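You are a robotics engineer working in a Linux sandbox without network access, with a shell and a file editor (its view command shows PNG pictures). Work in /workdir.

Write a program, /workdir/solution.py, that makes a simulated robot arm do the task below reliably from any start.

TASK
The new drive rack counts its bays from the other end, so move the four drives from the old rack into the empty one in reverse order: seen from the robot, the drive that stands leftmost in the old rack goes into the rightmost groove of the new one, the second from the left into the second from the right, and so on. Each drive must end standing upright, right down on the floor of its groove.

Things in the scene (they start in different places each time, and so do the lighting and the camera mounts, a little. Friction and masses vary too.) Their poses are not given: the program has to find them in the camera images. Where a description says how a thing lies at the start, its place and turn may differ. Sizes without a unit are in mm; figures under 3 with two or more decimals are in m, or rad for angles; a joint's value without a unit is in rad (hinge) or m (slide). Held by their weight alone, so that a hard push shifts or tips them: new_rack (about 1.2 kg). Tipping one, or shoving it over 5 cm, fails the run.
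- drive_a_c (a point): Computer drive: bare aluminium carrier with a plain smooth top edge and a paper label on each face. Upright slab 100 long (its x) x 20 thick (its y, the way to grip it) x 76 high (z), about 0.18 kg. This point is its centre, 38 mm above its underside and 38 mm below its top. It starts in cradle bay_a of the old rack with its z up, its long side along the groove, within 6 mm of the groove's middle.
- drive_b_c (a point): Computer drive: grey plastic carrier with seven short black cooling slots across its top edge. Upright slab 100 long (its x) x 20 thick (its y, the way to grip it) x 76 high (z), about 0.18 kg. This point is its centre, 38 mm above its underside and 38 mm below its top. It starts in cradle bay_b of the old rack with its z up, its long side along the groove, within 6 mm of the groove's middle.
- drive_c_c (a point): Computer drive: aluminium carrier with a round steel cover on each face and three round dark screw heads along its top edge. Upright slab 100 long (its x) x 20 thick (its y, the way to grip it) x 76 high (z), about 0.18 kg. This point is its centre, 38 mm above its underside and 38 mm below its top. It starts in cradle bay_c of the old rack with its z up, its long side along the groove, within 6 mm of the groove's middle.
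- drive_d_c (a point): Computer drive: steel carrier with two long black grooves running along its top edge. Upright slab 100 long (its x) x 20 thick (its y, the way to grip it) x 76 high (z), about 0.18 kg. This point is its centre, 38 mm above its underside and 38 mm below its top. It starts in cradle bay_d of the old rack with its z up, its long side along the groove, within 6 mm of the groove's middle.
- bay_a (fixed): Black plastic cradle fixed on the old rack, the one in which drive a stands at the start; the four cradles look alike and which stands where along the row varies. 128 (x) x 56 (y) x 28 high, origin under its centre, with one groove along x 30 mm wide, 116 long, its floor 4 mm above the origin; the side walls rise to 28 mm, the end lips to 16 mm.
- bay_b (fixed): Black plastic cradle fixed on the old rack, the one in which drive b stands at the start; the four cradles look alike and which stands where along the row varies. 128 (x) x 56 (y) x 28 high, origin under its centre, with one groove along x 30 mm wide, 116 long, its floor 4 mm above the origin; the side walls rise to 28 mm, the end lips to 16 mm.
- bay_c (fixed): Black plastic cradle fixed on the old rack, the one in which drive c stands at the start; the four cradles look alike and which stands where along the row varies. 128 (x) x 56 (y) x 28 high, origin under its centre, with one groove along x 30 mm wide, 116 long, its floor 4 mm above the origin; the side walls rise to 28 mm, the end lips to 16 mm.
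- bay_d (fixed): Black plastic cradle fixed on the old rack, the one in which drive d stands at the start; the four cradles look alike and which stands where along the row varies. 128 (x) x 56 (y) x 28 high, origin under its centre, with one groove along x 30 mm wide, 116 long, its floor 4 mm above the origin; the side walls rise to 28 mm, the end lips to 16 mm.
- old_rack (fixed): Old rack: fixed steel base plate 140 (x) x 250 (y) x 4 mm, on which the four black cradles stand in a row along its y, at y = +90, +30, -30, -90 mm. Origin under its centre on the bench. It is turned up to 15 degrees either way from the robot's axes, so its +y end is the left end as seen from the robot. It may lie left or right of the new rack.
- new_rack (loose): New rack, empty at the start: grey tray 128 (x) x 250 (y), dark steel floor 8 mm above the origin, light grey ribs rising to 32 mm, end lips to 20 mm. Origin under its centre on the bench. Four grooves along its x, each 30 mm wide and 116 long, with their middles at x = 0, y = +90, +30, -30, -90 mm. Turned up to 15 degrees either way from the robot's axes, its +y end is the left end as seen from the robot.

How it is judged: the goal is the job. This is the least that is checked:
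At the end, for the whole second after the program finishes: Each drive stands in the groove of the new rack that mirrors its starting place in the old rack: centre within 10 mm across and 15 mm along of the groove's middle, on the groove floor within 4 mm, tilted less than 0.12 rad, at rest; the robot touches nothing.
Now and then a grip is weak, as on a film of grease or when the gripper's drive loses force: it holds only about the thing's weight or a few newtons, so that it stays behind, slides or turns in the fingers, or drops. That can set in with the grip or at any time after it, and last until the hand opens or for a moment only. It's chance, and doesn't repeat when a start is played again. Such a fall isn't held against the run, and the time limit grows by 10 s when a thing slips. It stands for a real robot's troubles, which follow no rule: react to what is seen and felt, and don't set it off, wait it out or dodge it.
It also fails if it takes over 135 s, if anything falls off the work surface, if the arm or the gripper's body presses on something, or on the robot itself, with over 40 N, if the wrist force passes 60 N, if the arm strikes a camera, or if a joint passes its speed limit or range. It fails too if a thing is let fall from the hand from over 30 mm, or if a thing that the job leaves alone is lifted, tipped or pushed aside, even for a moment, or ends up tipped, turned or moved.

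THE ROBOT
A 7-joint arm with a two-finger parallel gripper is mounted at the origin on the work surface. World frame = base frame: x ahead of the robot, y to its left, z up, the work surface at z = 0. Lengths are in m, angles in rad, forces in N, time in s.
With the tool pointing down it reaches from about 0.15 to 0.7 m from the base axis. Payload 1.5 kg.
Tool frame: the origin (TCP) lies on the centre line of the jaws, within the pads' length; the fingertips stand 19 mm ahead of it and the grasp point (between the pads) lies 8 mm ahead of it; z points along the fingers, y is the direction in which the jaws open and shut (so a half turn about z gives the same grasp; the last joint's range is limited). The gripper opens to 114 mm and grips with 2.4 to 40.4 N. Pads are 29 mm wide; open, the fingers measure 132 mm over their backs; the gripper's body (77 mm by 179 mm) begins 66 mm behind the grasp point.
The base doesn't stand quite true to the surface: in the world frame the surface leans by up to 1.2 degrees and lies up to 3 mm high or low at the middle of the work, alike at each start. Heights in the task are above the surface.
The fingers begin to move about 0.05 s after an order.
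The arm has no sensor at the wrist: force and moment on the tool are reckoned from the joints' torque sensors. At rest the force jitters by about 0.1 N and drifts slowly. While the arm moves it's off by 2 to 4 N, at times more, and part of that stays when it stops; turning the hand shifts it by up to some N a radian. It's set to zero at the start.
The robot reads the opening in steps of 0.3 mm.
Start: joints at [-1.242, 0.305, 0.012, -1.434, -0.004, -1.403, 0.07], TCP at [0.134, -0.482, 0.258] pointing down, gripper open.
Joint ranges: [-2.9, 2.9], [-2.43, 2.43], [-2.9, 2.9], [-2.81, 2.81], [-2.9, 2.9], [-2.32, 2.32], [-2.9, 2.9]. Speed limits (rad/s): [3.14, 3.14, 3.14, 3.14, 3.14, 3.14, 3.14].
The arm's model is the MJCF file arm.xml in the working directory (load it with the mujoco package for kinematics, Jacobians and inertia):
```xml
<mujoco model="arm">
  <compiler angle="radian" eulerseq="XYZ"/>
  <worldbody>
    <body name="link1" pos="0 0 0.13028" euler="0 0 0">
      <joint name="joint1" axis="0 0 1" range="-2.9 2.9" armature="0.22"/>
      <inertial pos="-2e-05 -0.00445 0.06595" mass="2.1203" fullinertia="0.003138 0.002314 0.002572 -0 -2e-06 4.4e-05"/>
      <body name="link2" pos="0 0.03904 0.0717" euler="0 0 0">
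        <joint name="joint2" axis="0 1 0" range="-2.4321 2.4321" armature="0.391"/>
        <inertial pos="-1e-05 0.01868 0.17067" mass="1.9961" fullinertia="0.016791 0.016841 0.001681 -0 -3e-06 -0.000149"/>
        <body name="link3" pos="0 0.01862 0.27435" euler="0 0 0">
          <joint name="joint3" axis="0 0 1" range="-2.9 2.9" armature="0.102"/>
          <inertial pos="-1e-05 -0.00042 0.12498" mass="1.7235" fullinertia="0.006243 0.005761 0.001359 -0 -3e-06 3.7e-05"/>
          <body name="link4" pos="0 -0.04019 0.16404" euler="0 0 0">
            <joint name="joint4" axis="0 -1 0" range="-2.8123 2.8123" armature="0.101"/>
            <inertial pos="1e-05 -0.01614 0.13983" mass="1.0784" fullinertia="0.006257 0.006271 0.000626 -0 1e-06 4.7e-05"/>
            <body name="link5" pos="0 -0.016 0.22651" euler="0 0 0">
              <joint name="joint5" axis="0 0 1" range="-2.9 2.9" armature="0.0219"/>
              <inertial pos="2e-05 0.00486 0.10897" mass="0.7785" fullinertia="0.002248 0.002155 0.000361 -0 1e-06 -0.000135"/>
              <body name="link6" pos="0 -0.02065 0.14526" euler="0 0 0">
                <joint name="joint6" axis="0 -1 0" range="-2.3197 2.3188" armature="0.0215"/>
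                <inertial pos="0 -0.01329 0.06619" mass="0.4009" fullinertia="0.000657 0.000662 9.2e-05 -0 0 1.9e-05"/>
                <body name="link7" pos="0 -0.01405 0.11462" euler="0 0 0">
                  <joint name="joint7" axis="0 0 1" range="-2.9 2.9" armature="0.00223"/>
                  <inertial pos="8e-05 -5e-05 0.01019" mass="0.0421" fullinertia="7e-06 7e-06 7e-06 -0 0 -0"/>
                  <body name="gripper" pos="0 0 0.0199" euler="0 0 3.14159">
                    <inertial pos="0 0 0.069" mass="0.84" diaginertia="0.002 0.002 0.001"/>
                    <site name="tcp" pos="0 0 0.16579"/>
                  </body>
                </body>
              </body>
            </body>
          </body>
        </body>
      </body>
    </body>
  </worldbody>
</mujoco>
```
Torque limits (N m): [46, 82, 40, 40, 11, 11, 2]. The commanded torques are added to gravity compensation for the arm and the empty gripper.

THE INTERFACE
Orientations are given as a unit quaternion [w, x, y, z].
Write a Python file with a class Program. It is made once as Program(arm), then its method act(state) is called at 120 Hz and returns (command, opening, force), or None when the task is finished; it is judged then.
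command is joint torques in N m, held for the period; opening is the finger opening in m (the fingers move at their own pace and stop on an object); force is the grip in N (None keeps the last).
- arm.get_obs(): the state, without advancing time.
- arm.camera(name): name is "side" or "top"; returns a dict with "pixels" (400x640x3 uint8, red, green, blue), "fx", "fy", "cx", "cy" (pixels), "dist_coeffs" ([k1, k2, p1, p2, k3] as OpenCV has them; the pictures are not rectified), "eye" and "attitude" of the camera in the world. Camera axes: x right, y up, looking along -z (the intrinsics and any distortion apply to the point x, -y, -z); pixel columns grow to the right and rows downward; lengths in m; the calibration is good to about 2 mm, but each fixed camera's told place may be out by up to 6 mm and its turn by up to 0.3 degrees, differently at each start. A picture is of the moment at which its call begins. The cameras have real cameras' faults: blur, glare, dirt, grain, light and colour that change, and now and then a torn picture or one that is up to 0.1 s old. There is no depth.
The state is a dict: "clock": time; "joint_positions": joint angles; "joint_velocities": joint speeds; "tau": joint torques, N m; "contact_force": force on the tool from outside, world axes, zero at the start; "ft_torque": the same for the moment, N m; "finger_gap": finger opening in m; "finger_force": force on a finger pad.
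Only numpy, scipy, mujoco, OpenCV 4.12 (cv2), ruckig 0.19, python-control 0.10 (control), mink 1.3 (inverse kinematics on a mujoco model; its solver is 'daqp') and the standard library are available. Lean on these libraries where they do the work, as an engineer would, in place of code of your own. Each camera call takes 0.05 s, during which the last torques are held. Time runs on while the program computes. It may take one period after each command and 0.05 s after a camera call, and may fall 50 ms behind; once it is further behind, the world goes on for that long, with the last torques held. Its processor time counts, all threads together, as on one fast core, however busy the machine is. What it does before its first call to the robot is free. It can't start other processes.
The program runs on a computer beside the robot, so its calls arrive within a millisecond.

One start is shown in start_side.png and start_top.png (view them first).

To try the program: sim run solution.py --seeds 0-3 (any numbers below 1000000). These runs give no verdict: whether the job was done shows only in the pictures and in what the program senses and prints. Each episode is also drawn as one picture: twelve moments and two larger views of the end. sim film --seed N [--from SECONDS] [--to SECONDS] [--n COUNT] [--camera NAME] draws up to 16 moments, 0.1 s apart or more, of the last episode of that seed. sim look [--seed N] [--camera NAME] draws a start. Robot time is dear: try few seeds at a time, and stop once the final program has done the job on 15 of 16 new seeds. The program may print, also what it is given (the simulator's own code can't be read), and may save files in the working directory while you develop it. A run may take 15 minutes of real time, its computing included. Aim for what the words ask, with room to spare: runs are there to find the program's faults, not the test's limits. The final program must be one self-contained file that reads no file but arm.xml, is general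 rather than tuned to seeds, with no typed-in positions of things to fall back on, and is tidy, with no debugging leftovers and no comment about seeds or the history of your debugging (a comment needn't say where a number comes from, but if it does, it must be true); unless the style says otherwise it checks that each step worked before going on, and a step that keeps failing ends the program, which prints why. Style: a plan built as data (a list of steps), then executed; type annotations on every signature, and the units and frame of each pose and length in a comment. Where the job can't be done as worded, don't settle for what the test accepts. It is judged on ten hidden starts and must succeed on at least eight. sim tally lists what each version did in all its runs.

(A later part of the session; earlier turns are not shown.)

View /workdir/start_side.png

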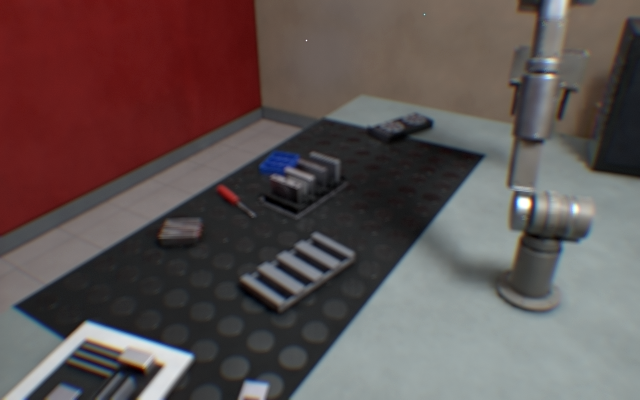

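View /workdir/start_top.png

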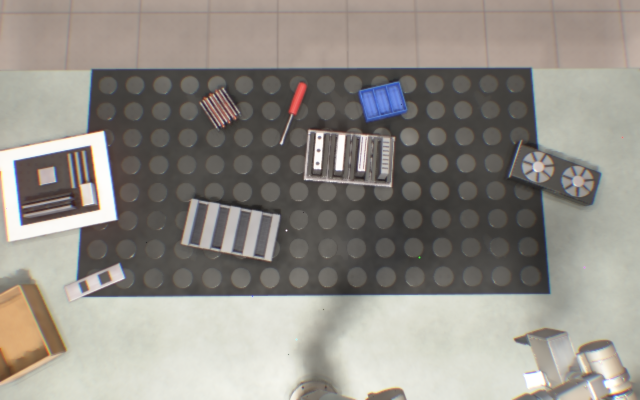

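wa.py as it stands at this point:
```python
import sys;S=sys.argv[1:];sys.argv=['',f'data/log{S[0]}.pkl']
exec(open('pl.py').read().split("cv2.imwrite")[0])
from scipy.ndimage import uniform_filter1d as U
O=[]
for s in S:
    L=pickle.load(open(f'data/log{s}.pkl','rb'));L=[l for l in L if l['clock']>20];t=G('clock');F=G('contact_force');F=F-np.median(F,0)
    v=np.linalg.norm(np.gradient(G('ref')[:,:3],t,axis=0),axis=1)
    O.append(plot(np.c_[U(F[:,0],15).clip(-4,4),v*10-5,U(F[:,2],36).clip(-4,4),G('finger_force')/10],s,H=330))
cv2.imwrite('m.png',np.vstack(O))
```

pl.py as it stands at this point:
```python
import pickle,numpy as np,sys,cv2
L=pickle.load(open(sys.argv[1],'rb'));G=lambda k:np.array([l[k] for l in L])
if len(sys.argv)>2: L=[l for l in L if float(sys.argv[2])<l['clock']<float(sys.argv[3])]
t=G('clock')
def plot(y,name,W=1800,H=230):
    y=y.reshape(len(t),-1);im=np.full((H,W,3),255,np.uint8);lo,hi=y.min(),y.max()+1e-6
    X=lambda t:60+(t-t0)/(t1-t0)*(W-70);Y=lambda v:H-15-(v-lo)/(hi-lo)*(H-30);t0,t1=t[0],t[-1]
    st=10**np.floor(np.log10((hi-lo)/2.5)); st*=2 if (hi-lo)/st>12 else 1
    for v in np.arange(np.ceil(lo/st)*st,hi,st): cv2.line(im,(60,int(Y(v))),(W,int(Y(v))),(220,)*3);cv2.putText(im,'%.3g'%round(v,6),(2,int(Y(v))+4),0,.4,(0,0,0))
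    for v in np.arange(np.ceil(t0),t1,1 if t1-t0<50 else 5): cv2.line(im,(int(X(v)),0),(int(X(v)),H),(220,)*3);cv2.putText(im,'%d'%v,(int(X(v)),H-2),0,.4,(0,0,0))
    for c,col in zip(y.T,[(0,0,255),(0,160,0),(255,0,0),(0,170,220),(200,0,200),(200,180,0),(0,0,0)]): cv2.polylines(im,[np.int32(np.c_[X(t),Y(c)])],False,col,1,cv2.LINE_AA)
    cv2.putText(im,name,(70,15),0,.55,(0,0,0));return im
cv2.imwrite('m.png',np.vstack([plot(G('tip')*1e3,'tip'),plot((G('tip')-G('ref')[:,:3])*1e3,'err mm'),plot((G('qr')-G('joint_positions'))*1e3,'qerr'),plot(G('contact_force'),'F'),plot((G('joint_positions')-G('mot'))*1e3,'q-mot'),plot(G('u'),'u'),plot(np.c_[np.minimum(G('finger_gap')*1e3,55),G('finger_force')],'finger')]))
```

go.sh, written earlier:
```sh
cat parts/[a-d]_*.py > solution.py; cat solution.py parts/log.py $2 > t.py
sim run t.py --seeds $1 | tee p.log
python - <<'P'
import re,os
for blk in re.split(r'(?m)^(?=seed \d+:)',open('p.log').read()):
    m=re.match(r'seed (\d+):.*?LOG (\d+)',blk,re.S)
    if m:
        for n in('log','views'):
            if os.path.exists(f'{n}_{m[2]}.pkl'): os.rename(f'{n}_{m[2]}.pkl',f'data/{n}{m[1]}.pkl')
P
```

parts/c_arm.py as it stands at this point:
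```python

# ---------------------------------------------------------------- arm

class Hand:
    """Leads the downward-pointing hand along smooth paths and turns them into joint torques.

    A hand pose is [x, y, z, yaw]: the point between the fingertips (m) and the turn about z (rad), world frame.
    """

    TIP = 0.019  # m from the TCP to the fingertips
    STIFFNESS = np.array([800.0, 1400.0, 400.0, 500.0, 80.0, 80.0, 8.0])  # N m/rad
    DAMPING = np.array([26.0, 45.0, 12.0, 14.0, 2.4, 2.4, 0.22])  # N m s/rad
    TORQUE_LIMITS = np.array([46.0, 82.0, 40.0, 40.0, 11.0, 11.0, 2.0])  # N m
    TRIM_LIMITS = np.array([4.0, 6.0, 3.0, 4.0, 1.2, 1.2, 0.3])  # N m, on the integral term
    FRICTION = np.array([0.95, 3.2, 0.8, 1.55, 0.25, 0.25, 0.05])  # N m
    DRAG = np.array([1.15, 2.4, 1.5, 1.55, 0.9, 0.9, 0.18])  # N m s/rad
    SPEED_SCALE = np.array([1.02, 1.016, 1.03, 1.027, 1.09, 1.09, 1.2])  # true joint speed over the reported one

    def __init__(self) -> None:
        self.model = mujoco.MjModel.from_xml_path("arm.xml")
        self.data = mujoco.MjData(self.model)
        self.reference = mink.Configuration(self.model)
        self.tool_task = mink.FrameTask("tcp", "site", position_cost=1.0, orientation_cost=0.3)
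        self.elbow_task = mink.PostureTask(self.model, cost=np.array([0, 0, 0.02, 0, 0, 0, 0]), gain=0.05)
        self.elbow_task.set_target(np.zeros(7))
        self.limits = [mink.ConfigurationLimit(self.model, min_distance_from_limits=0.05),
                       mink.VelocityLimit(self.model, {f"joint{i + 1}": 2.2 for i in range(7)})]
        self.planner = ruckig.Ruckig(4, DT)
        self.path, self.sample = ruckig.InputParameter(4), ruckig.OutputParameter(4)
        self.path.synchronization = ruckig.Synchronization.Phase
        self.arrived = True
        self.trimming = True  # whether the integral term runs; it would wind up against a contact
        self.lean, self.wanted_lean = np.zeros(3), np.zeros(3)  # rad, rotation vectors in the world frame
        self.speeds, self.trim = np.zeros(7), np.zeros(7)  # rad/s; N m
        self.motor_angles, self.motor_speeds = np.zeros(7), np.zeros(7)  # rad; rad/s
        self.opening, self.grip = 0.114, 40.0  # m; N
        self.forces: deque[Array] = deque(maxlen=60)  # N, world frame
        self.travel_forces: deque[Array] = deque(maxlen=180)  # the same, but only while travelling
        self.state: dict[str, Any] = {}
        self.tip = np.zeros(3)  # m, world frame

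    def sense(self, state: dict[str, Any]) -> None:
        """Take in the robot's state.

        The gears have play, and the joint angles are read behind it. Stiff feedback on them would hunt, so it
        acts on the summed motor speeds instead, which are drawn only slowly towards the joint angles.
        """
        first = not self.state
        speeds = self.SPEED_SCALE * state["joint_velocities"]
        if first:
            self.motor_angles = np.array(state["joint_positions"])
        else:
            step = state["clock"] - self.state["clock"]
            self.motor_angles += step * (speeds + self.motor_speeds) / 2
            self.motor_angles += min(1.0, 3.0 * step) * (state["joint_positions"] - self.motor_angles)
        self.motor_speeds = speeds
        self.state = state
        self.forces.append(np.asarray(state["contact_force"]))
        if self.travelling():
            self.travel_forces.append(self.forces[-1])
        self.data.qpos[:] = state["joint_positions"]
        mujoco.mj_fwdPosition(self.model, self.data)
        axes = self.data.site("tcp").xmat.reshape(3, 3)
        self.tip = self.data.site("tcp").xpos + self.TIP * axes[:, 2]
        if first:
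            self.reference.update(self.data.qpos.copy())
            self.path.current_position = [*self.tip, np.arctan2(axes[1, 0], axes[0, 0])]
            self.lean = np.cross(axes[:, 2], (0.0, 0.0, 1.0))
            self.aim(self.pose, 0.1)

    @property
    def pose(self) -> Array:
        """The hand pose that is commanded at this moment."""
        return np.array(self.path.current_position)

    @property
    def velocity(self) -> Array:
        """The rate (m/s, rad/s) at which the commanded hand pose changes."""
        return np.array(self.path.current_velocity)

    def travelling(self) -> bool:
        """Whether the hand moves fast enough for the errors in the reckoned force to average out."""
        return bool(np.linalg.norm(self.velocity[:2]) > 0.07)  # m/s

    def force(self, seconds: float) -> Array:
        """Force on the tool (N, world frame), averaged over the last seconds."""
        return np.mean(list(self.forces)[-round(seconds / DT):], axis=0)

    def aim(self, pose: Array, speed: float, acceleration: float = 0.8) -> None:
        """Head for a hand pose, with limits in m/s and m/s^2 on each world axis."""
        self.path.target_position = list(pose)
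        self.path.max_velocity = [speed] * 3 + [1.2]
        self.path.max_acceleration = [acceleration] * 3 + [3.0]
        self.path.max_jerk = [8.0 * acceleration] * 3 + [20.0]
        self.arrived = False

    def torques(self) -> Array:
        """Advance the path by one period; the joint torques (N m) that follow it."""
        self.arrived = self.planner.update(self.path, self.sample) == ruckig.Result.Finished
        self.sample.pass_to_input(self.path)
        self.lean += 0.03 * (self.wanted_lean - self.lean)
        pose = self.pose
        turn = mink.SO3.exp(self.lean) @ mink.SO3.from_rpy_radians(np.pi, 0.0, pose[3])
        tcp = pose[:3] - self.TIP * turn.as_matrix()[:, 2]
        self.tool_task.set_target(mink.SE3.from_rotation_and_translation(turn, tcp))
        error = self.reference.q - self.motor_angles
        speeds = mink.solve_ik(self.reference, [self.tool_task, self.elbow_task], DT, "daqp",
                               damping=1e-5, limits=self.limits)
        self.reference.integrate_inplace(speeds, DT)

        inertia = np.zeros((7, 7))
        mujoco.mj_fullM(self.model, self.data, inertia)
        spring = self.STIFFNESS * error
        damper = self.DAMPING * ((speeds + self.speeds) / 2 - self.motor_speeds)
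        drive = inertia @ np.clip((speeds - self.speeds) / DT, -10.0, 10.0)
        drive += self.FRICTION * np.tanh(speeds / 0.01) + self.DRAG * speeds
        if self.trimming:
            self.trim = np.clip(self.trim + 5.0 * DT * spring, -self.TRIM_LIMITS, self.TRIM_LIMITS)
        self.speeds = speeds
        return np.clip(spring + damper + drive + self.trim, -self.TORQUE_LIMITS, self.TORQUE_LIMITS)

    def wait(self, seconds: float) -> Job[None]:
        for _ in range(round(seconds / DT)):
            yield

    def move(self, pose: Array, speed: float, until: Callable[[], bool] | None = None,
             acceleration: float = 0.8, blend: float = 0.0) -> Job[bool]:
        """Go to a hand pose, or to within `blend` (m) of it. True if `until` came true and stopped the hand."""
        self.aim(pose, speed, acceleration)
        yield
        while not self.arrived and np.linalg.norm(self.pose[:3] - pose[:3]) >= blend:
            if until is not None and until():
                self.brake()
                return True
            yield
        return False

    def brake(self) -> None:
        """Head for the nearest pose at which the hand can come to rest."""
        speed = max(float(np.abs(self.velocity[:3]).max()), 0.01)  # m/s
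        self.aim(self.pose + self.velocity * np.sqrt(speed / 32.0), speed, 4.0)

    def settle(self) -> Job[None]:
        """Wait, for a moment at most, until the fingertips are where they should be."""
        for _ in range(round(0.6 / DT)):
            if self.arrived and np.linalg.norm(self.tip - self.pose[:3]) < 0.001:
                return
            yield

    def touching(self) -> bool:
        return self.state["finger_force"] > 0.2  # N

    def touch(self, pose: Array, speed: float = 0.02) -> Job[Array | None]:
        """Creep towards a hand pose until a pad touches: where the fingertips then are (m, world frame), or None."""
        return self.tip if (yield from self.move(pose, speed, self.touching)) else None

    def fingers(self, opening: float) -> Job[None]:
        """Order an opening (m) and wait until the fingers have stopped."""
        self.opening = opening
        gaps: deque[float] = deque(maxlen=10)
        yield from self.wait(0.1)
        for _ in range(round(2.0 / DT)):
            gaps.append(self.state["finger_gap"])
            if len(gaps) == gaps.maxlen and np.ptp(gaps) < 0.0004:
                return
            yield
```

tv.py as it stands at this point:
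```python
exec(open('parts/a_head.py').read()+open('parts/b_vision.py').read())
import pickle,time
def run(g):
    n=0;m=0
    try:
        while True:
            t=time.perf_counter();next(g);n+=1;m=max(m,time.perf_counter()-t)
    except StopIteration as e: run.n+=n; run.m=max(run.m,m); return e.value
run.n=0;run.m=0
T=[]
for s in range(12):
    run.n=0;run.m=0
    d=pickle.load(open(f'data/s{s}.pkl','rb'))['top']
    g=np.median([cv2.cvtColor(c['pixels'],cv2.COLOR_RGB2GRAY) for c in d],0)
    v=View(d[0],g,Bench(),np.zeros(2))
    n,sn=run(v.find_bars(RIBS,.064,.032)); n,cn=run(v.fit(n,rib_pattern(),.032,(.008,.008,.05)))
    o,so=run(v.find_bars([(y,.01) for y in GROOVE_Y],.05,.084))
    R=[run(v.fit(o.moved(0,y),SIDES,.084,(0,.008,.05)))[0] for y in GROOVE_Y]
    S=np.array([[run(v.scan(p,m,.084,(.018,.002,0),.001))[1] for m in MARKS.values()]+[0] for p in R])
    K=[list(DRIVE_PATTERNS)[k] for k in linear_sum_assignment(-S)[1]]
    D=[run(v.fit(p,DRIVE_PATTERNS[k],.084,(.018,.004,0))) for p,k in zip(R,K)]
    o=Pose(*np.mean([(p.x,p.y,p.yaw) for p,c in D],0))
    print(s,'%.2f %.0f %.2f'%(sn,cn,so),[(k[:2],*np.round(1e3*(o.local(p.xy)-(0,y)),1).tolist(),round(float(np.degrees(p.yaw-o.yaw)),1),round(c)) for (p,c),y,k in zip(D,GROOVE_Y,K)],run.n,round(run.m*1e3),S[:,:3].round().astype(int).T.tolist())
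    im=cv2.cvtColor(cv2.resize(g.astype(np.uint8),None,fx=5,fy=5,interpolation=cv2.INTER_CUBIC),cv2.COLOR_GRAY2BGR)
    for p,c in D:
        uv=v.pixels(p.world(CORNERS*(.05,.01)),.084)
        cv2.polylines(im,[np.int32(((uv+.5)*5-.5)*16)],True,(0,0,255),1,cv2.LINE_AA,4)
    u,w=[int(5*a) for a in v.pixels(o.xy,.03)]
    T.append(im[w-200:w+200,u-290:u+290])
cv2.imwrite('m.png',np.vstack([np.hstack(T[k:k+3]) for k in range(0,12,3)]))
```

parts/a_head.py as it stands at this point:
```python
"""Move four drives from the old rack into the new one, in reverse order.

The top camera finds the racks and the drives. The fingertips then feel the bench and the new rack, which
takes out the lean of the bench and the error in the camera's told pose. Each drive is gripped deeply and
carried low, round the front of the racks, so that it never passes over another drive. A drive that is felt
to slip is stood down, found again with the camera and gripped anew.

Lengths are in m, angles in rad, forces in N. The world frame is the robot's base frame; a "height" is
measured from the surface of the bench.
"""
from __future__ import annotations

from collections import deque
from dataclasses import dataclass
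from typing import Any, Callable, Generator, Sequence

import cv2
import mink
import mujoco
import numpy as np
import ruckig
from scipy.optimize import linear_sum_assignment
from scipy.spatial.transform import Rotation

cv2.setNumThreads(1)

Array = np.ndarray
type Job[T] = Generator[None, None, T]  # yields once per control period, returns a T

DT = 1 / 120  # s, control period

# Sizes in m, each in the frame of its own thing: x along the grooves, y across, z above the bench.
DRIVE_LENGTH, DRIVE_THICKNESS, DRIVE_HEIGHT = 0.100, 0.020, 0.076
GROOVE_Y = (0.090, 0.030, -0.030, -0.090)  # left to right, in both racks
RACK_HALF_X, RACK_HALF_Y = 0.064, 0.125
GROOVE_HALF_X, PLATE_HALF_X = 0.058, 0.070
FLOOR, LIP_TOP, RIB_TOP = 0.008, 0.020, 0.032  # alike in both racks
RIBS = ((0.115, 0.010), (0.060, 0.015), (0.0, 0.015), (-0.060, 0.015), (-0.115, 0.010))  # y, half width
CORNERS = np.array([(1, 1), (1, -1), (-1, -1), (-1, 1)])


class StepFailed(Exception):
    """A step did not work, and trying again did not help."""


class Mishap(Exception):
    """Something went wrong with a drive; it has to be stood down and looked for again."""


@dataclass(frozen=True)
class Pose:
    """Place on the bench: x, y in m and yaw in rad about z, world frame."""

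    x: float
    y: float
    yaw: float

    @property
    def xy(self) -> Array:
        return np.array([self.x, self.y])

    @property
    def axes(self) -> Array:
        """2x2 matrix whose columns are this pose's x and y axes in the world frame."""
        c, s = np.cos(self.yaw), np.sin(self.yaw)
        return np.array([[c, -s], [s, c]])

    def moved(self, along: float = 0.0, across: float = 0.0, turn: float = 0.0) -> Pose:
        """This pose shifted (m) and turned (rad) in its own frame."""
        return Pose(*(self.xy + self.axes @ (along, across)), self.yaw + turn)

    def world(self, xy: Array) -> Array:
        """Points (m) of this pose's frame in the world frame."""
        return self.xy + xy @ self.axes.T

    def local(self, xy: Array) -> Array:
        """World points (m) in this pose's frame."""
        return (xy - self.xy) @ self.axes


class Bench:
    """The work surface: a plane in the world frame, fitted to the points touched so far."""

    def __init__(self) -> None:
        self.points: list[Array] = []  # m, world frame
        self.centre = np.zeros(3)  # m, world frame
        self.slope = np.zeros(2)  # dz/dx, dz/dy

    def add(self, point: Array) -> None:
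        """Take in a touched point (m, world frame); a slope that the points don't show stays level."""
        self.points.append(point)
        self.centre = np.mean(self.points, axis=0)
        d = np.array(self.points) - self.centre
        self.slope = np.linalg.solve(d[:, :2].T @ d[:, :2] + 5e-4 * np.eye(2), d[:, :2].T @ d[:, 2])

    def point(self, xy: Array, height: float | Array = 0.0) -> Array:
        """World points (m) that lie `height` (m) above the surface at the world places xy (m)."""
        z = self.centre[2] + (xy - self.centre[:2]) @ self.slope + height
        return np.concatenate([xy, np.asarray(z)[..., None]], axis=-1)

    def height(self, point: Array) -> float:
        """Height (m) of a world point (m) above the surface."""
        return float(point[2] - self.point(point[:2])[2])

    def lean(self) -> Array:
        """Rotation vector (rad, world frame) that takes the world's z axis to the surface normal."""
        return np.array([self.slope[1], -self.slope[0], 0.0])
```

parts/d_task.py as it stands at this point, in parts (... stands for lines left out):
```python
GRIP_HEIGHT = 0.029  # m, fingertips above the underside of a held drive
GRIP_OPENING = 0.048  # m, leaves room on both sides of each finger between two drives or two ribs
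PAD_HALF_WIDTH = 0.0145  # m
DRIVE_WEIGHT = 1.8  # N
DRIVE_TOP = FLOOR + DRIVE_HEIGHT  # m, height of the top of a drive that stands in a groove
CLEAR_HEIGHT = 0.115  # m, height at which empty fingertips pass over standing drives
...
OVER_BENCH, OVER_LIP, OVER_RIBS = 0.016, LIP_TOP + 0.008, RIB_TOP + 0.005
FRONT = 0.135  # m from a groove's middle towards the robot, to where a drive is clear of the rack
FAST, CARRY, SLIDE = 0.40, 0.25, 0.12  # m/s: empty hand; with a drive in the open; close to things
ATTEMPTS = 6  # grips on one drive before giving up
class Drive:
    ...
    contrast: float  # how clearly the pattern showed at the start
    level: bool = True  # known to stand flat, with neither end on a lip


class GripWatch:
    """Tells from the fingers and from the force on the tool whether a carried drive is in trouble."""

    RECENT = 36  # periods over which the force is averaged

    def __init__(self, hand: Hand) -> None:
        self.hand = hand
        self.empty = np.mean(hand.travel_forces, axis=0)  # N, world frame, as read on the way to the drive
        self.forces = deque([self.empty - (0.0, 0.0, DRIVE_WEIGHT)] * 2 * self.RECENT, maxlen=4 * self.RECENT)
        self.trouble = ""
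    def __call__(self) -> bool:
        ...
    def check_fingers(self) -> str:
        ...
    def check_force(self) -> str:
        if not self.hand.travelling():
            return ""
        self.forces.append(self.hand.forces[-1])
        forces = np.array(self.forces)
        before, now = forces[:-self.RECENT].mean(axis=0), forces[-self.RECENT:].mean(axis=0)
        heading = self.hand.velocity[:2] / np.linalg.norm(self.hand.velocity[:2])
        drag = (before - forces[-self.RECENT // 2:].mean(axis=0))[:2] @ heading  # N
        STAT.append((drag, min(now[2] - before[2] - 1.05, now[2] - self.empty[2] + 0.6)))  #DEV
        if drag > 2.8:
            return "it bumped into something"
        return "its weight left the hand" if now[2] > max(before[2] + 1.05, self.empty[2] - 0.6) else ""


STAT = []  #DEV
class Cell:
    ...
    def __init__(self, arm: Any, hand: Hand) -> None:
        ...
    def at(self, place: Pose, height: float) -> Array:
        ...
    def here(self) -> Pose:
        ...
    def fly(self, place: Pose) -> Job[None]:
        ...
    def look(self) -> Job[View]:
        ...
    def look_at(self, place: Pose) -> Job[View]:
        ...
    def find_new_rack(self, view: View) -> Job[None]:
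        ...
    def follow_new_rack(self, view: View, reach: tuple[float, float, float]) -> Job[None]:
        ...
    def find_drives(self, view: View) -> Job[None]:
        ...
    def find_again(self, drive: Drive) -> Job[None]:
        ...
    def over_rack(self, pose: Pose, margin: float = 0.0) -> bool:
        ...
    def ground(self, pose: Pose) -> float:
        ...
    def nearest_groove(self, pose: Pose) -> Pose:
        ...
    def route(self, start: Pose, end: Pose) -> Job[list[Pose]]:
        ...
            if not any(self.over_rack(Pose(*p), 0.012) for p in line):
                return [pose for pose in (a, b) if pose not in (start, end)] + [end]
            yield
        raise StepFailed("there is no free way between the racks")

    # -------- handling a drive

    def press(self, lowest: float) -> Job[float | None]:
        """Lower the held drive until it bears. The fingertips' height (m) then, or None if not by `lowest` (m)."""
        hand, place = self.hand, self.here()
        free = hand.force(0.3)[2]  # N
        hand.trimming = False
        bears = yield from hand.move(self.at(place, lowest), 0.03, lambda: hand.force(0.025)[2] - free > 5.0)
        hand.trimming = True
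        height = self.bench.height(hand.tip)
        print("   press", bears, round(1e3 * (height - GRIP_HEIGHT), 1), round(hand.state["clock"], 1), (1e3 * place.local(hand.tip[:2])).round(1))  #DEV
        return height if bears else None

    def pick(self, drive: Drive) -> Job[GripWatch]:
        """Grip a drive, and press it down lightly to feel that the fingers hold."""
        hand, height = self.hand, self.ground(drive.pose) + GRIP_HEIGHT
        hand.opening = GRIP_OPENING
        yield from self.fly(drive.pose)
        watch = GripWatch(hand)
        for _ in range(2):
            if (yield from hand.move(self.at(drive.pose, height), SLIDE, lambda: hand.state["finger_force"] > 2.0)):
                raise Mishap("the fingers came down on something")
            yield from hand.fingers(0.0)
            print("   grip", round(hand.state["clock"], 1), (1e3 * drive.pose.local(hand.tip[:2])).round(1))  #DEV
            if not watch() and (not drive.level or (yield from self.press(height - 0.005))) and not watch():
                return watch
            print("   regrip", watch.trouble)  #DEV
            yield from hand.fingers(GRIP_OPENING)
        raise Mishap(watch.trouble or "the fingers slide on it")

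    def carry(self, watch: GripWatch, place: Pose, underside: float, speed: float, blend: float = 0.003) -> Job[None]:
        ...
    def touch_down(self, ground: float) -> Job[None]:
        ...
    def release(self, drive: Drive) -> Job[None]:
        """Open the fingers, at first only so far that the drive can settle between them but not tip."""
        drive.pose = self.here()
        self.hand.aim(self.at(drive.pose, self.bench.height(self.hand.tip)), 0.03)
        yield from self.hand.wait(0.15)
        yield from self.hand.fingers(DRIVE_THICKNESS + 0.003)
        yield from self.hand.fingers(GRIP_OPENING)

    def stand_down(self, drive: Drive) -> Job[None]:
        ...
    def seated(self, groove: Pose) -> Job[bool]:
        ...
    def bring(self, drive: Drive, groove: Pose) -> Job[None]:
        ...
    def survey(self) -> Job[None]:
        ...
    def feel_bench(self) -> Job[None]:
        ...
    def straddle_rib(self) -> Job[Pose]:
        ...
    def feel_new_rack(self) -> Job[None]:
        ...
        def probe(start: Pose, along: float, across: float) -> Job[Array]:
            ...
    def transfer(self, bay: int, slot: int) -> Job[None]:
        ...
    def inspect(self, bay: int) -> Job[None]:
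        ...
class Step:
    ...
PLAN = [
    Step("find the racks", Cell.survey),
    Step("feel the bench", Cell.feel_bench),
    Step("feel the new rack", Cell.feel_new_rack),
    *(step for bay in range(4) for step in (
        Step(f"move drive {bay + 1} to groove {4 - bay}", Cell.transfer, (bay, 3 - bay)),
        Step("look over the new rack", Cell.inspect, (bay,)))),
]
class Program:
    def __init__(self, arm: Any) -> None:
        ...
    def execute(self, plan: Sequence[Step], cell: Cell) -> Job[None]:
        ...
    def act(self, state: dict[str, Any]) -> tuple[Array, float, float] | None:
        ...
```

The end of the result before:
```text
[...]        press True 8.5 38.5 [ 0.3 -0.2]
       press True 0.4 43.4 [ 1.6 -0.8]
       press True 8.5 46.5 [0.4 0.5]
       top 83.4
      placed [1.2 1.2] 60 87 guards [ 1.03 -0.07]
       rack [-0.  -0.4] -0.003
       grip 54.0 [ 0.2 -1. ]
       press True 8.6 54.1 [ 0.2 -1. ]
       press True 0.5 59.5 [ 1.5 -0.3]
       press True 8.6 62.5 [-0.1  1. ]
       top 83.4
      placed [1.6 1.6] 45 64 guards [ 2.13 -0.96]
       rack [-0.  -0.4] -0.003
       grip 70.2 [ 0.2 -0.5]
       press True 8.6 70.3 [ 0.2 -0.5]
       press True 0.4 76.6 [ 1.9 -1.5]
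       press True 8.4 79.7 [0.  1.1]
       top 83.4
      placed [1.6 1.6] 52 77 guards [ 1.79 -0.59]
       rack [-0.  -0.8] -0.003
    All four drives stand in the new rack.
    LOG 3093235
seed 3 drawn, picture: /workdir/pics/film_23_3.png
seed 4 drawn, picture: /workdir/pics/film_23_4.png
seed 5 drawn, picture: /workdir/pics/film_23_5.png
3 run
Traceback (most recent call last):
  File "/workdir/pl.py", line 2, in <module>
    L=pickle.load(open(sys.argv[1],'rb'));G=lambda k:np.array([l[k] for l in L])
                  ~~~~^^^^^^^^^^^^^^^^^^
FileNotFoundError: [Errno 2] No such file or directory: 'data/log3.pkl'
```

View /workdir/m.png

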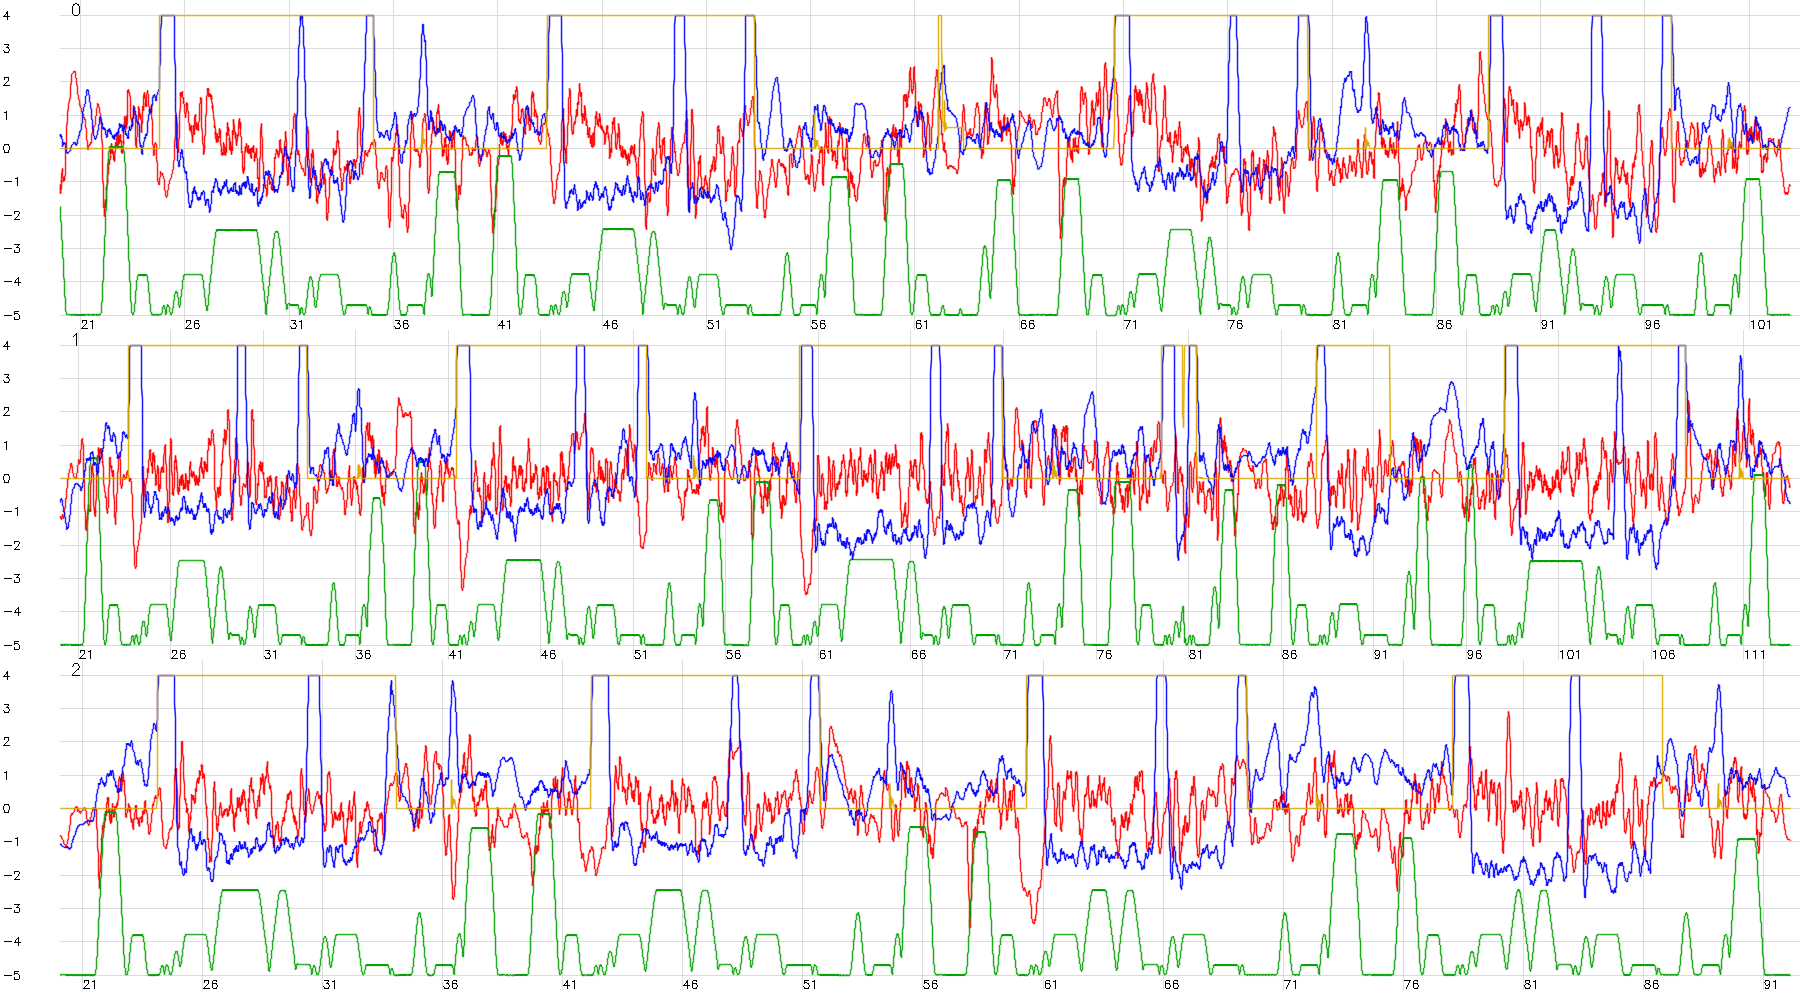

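```bash
cd /workdir; python wa.py 4 5; cp m.png m2.png; python pl.py data/log5.pkl 20 55
```

View /workdir/m.png

View /workdir/m2.png

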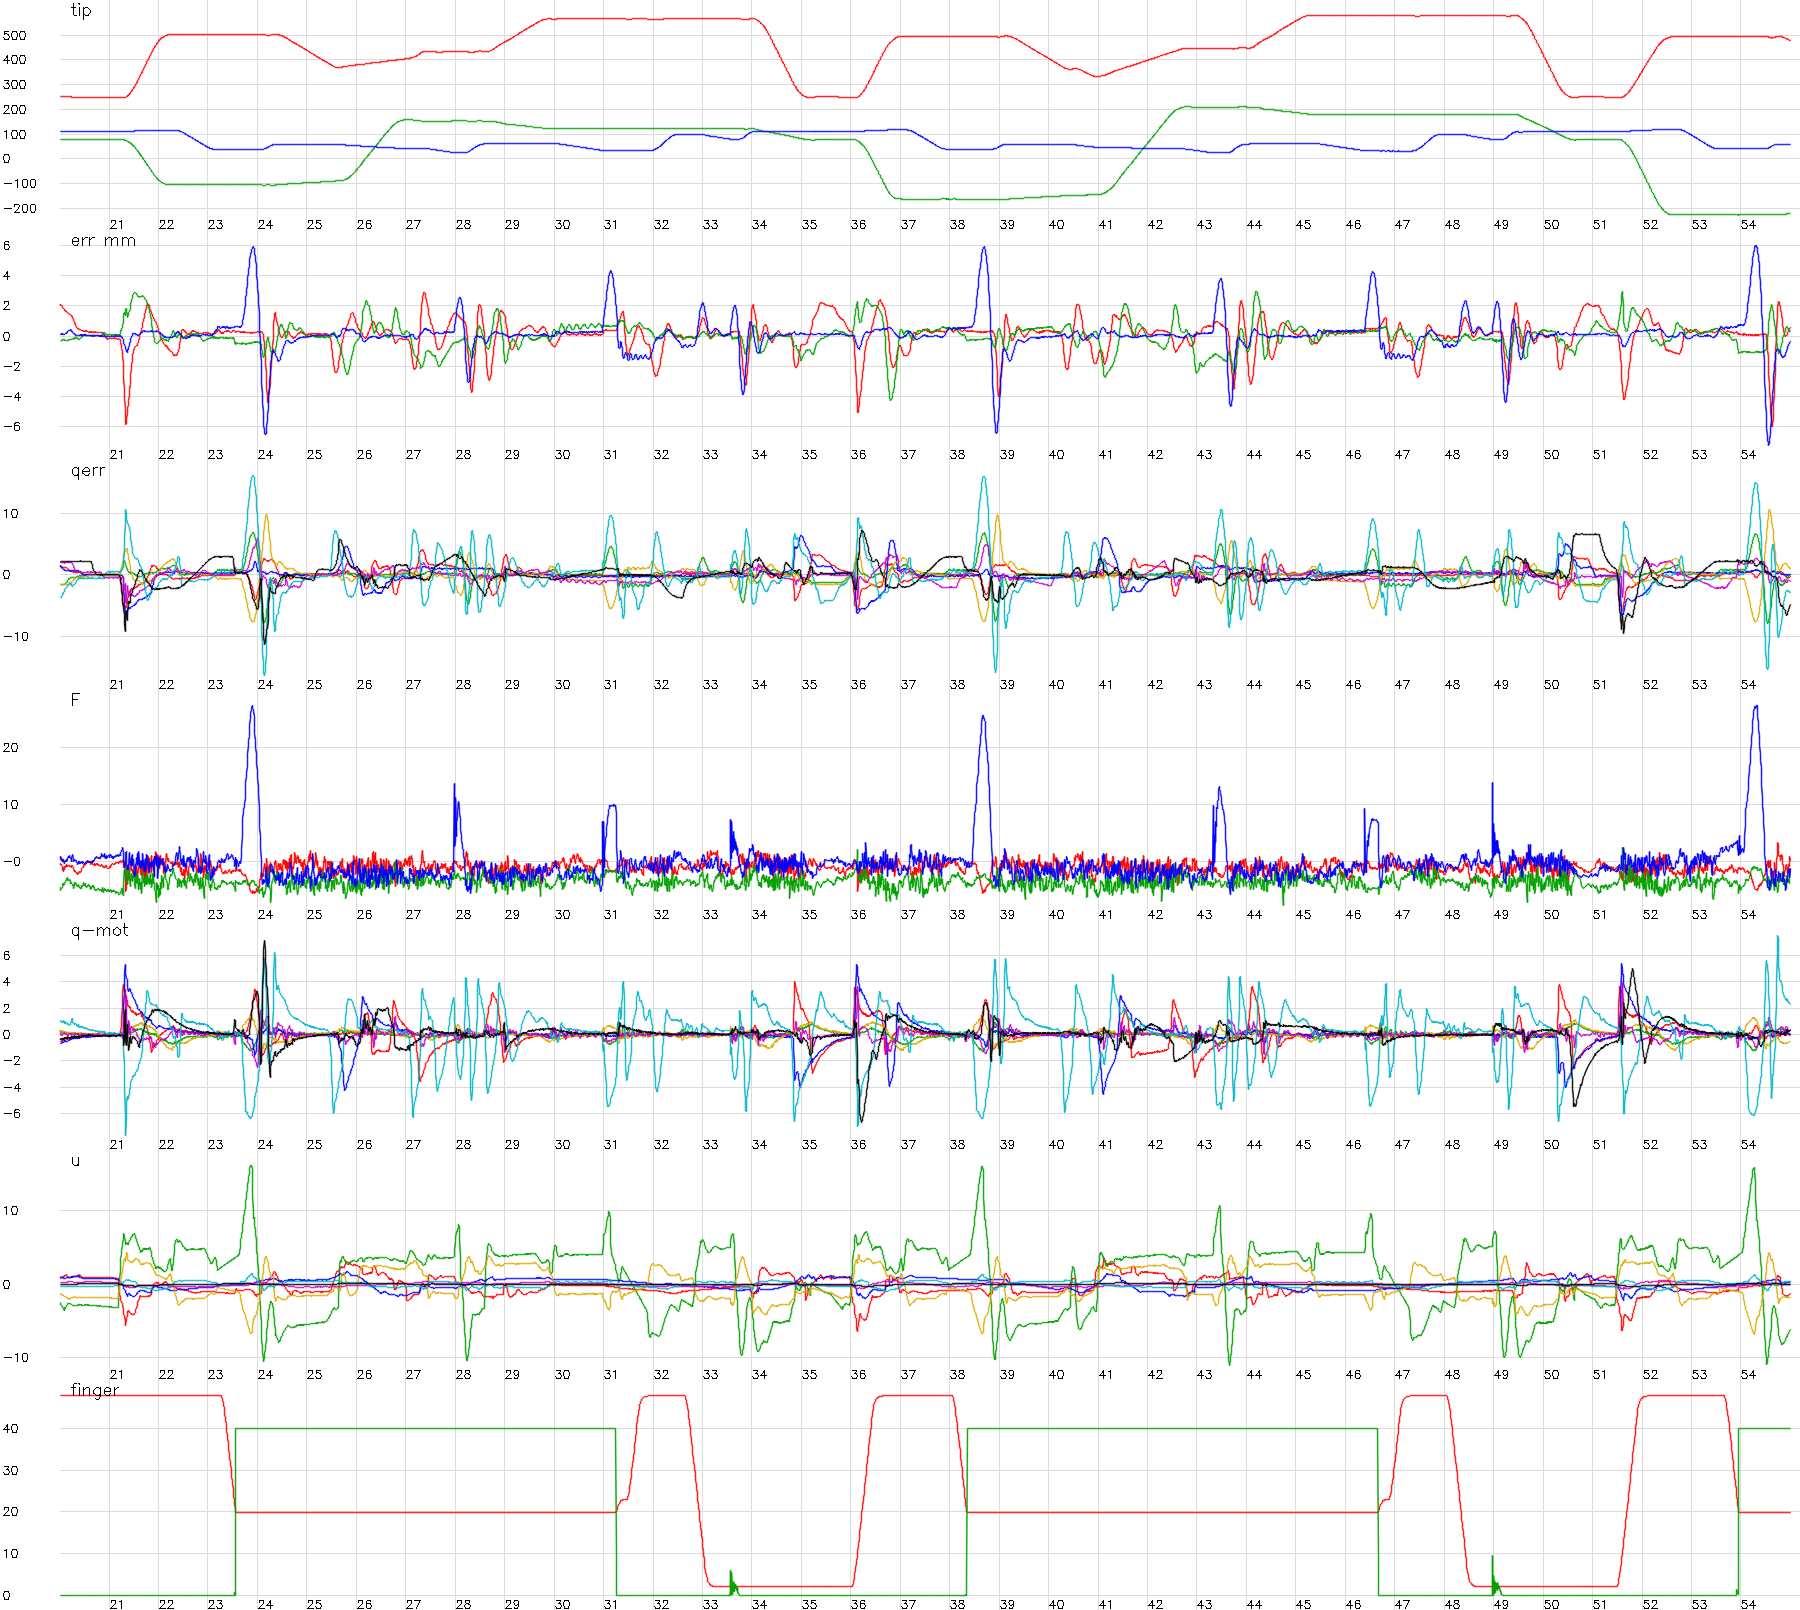

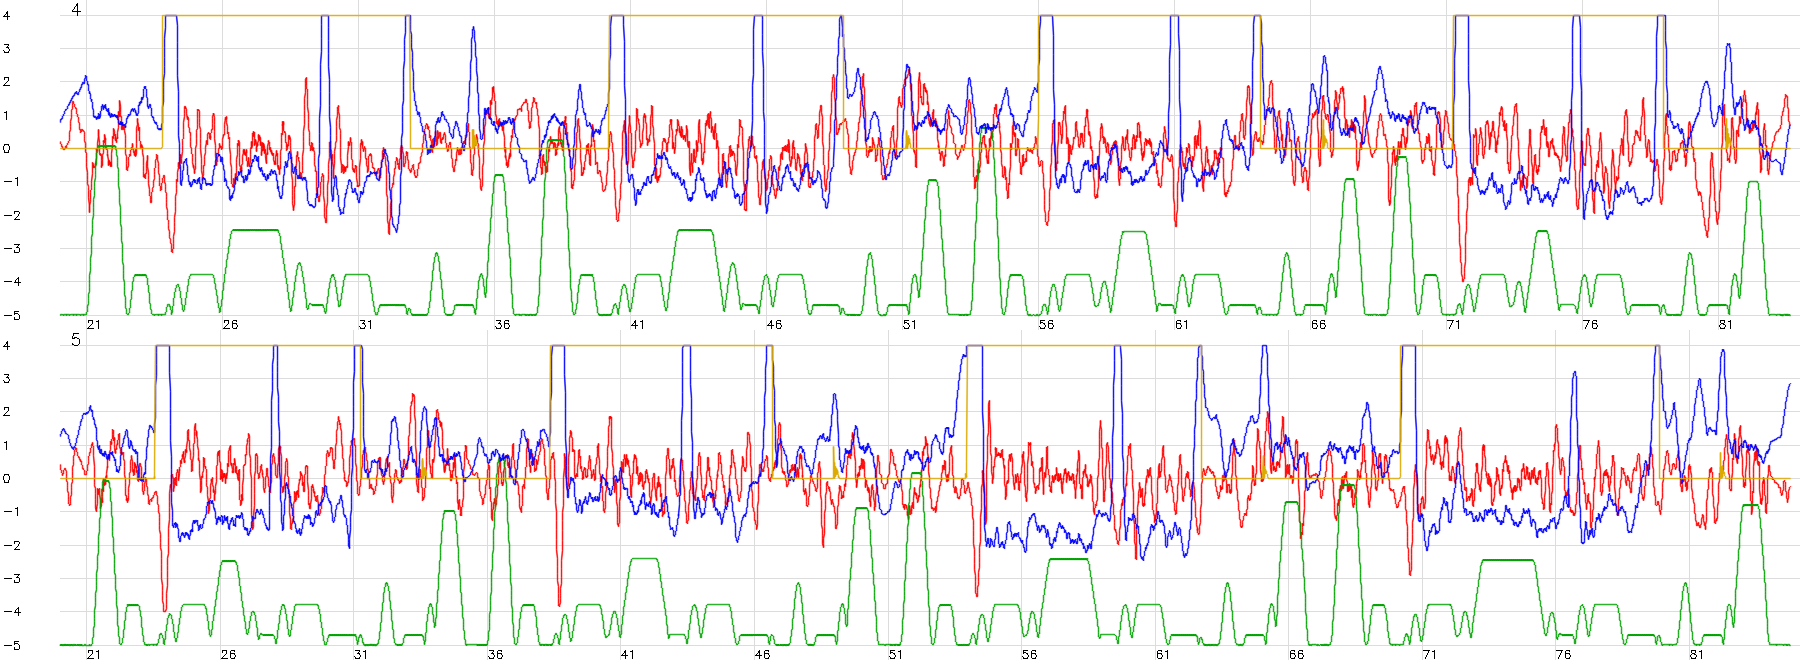

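```bash
cd /workdir; cat > ed.py <<'E'
def sub(s,a,b):
    assert s.count(a)==1,a
    return s.replace(a,b)
def between(s,a,b,new):
    i=s.index(a);j=s.index(b,i);return s[:i]+new+s[j:]
E
python - <<'E'
from ed import *
s=open('parts/c_arm.py').read()
s=sub(s,"""        self.planner = ruckig.Ruckig(4, DT)
        self.path, self.sample = ruckig.InputParameter(4), ruckig.OutputParameter(4)
        self.path.synchronization = ruckig.Synchronization.Phase
        self.arrived = True
""","""        self.planner, self.path, self.trajectory = ruckig.Ruckig(4), ruckig.InputParameter(4), ruckig.Trajectory(4)
        self.elapsed = 0.0  # s along the trajectory
""")
s=sub(s,"""        self.arrived = False
""","""        self.path.current_velocity = self.velocity.round(7).tolist()  # ruckig stumbles over rounding residue
        self.path.current_acceleration = np.round(self.path.current_acceleration, 7).tolist()
        self.elapsed = 0.0
        for synchronization in (ruckig.Synchronization.Phase, ruckig.Synchronization.No):
            self.path.synchronization = synchronization
            with suppress(ruckig.RuckigError):
                if self.planner.calculate(self.path, self.trajectory) == ruckig.Result.Working:
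                    return
        raise StepFailed("no smooth path was found")
""")
s=sub(s,"""        self.arrived = self.planner.update(self.path, self.sample) == ruckig.Result.Finished
        self.sample.pass_to_input(self.path)
""","""        self.elapsed += DT
        path = self.path
        path.current_position, path.current_velocity, path.current_acceleration = self.trajectory.at_time(
            min(self.elapsed, self.trajectory.duration))
""")
s=sub(s,"    def travelling(","""    @property
    def arrived(self) -> bool:
        return self.elapsed >= self.trajectory.duration

    def travelling(""")
s=sub(s,"                self.brake()\n","                self.stopped_at = self.tip\n                yield from self.brake()\n")
s=sub(s,'''    def brake(self) -> None:
        """Head for the nearest pose at which the hand can come to rest."""''','''    def brake(self) -> Job[None]:
        """Come to rest quickly."""''')
s=sub(s,"speed, 4.0)\n","speed, 4.0)\n        while not self.arrived:\n            yield\n")
s=sub(s,"return self.tip if","return self.stopped_at if")
s=sub(s,"        self.tip = np.zeros(3)  # m, world frame\n","        self.tip = np.zeros(3)  # m, world frame\n        self.stopped_at = np.zeros(3)  # m, world frame: the fingertips when a move was last cut short\n")
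open('parts/c_arm.py','w').write(s)
s=open('parts/a_head.py').read()
s=sub(s,"from dataclasses","from contextlib import suppress\nfrom dataclasses")
open('parts/a_head.py','w').write(s)
s=open('parts/d_task.py').read()
s=sub(s,"def press(self, lowest: float)","def press(self, lowest: float, speed: float = 0.03)")
s=sub(s,"lowest), 0.03, lambda","lowest), speed, lambda")
s=sub(s,"""        hand.trimming = True
        height = self.bench.height(hand.tip)
""","""        height = self.bench.height(hand.tip)
        yield from hand.move(self.at(place, height), 0.05, acceleration=3.0)
        hand.trimming = True
""")
s=sub(s,"self.press(height - 0.005)","self.press(height - 0.004, 0.015)")
s=sub(s,"""        self.hand.aim(self.at(drive.pose, self.bench.height(self.hand.tip)), 0.03)
        yield from self.hand.wait(0.15)
""","")
s=sub(s,"RECENT = 36","RECENT = 44").replace("1.05","1.15").replace("self.empty[2] - 0.6","self.empty[2] - 0.5").replace("self.empty[2] + 0.6","self.empty[2] + 0.5")
open('parts/d_task.py','w').write(s)
E
cat > parts/inj.py <<'E'

# test harness: loosen the fingers at a chosen place, optionally hiding it from the pad sensor
_P2=Program
_ci=Cell.__init__
def _cinit(s,*a):
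    global CELL; _ci(s,*a); CELL=s
Cell.__init__=_cinit
_tr=Cell.transfer
class Program(_P2):
    on=None; done=set()
    def act(s,st):
        h=s.hand; c=CELL
        fr=s.job.gi_frame.f_locals if s.job.gi_frame else {}
        bay=fr['step'].arguments[0] if 'step' in fr and fr['step'].arguments else None
        if bay is not None and bay not in s.done and FAULTS[bay] and st['finger_force']>35:
            where,x,dur,hide=FAULTS[bay]
            o,n=c.old.local(h.tip[:2]),c.new.local(h.tip[:2])
            if (where=='old' and abs(o[1])<.1 and o[0]<x) or (where=='new' and abs(n[1])<.1 and n[0]>x) or (where=='lane' and abs(h.velocity[1])>.22):
                s.on=(st['clock']+dur,hide); s.done.add(bay); print('INJECT',FAULTS[bay],round(st['clock'],2))
        if s.on and (st['clock']>s.on[0] or h.opening>0): s.on=None; s.until=st['clock']+.15
        if (s.on and s.on[1]) or (st['clock']<getattr(s,'until',0) and h.opening==0): st=dict(st,finger_force=40.)
        r=_P2.act(s,st)
        return (r[0],.0204,r[2]) if r and s.on else r
E
(cat parts/inj.py; echo "FAULTS=[('old',-.04,9,True),('lane',0,9,True),('new',-.10,9,True),None]") > parts/i1.py; bash go.sh 3 parts/i1.py;(cat parts/inj.py; echo "FAULTS=[('new',-.13,.2,True),('new',-.04,9,False),('lane',0,9,False),None]") > parts/i1.py; bash go.sh 9 parts/i1.py
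```

```text
seed 3: stopped at 135.01 s: out of time (135.01 s)
  peaks (forces smoothed over 0.04 s; joint_speed as a share of its limit): {'wrist_N': 8.99, 'joint_speed': 0.64}
  printed:
    calib [ 0.0136 -0.0045  0.018  -0.0448] [-0.0008  0.0038] [ 0.0023 -0.0201] 20.2
       grip 23.7 [ 0.2 -0.4]
       press True 8.5 24.0 [ 0.2 -0.5]
    INJECT ('old', -0.04, 9, True) 24.93
    25.4 s, drive 1: its weight left the hand
       press False 6.8 26.6 [ 0.4 -0.2]
       rack [0. 0.] 0.0
       found [67.7  1.3] -0.02 65 66 True
       grip 33.2 [ 0.5 -0.2]
       press True 0.3 36.8 [ 1.  -0.6]
       rack [0. 0.] 0.0
       found [-13.6  -0.4] -0.013 68 66 False
       grip 43.3 [0.5 0.1]
       press True 0.4 43.5 [0.5 0.1]
       press True 0.4 47.2 [0.6 0.3]
       press True 8.4 50.4 [0.5 0.1]
       top 83.4
      placed [-0.4  1.2] 71 66 guards [1.27 0.04]
       rack [0. 0.] 0.0
       grip 57.5 [ 0.3 -0. ]
       press True 8.5 57.8 [ 0.3 -0.1]
    INJECT ('lane', 0, 9, True) 60.67
    61.1 s, drive 2: its weight left the hand
       press False -1.9 62.1 [ 0.1 -0.2]
       rack [ 0.  -0.4] 0.0
       found [-0.   0.4] 0.007 83 78 False
       grip 68.9 [0.5 0.1]
       press True 0.4 69.2 [0.5 0.1]
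       press True 0.5 72.5 [ 0.5 -0.3]
       press True 8.5 75.7 [0.1 0.8]
       top 83.4
      placed [-1.2  1.6] 76 78 guards [1.7  0.07]
       rack [ 0.  -0.4] 0.0
       grip 83.0 [0.4 0.2]
       press True 8.5 83.3 [0.4 0.2]
       press True 0.5 89.9 [ 0.8 -0.5]
    INJECT ('new', -0.1, 9, True) 90.84
    91.4 s, drive 3: its weight left the hand
       press False 6.4 92.8 [-0.2  0.6]
       rack [ 0.  -0.4] 0.0
       found [-51.1   1.9] 0.07 50 60 True
       grip 98.7 [-0.5 -0.8]
       press True 8.3 101.4 [0.8 0.7]
       rack [ 0.  -0.4] 0.0
       found [6.8 2. ] 0.01 51 60 False
       grip 107.7 [-0.2 -0.1]
       press True 0.4 108.0 [-0.3 -0.1]
       press True 0.4 109.5 [1.1 0.5]
       press True 8.4 112.7 [0.  0.6]
       top 83.5
      placed [0.  1.6] 50 60 guards [1.83 0.01]
       rack [ 0.  -0.4] 0.0
       grip 120.3 [0.5 0.1]
       press True 8.5 120.6 [0.4 0.1]
       press True 0.5 127.8 [ 1.2 -0.7]
       press True 8.5 131.0 [0.  0.8]
       top 83.5
seed 3 drawn, picture: /workdir/pics/film_24_3.png
1 run
seed 9: ran (135.82 s, 0.75 s of it while the program computed)
  peaks (forces smoothed over 0.04 s; joint_speed as a share of its limit): {'wrist_N': 12.71, 'joint_speed': 0.52}
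  printed:
    calib [ 0.0089 -0.0092  0.0181 -0.0496] [-0.0075 -0.0017] [ 0.003  -0.0199] 20.5
       grip 23.9 [ 0.3 -0.5]
       press True 8.6 24.2 [ 0.3 -0.4]
       press True 0.6 27.9 [ 0.8 -1. ]
    INJECT ('new', -0.13, 0.2, True) 28.58
    29.1 s, drive 1: its weight left the hand
       press True 37.5 30.1 [ 0.6 -0.5]
       rack [5.9 1.2] 0.071
       found [-22.8   0.4] 0.0 63 61 True
       grip 36.5 [-0.  -0.2]
       press True 8.4 39.0 [0.4 0.2]
       rack [0. 0.] 0.0
       found [11.6  2. ] 0.007 68 61 False
       grip 45.5 [ 0.4 -0.4]
       press True 0.5 45.8 [ 0.4 -0.4]
       press True 0.5 47.2 [ 1.1 -0.5]
       press True 8.5 50.3 [0.6 0.2]
       top 83.3
      placed [0.4 0.4] 61 61 guards [1.23 0.12]
       rack [0. 0.] 0.0
       grip 57.9 [ 0.4 -0.2]
       press True 8.6 58.1 [ 0.3 -0.2]
       press True 0.6 62.6 [0.9 0.5]
    INJECT ('new', -0.04, 9, False) 64.07
    64.2 s, drive 2: the grip lost its force
       press False 4.2 66.2 [-1.5 -0. ]
       rack [0. 0.] 0.0
       found [19.7  0.8] -0.02 87 111 True
       grip 72.9 [0.3 0.2]
       press True 0.3 76.7 [1.  0.1]
       rack [0. 0.] 0.0
       found [-8.  2.] -0.02 92 111 False
       grip 83.0 [ 0.2 -0.2]
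       press True 0.5 83.3 [ 0.2 -0.2]
       press True 0.5 84.9 [1.1 0. ]
       press True 8.5 88.0 [0.5 0.2]
       top 83.3
      placed [0.4 0.8] 81 111 guards [ 1.54 -0.47]
       rack [0. 0.] 0.0
       grip 95.5 [ 0.3 -0.1]
       press True 8.6 95.8 [ 0.3 -0.1]
    INJECT ('lane', 0, 9, False) 97.88
    98.2 s, drive 3: the grip lost its force
       press False -2.6 100.1 [-2.3  0.8]
       rack [0. 0.] 0.0
       found [0.4 2.8] -0.007 83 86 False
       grip 106.6 [ 0.4 -0.1]
       press True 0.5 106.8 [ 0.4 -0.2]
       press True 0.5 109.7 [ 0.9 -0.6]
       press True 8.5 112.8 [ 0.6 -0.2]
       top 83.3
      placed [1.2 0.8] 55 86 guards [ 1.64 -0.52]
       rack [-0.  -0.4] 0.0
       grip 120.3 [ 0.3 -0.1]
       press True 8.6 120.7 [ 0.2 -0.2]
       press True 0.6 125.8 [ 0.5 -0.1]
       press True 8.6 129.0 [ 0.7 -0.2]
       top 83.3
      placed [2.  0.8] 46 66 guards [ 1.33 -0.45]
       rack [-0.4 -0.8] 0.0
    All four drives stand in the new rack.
    LOG 3097086
seed 9 drawn, picture: /workdir/pics/film_25_9.png
1 run
```

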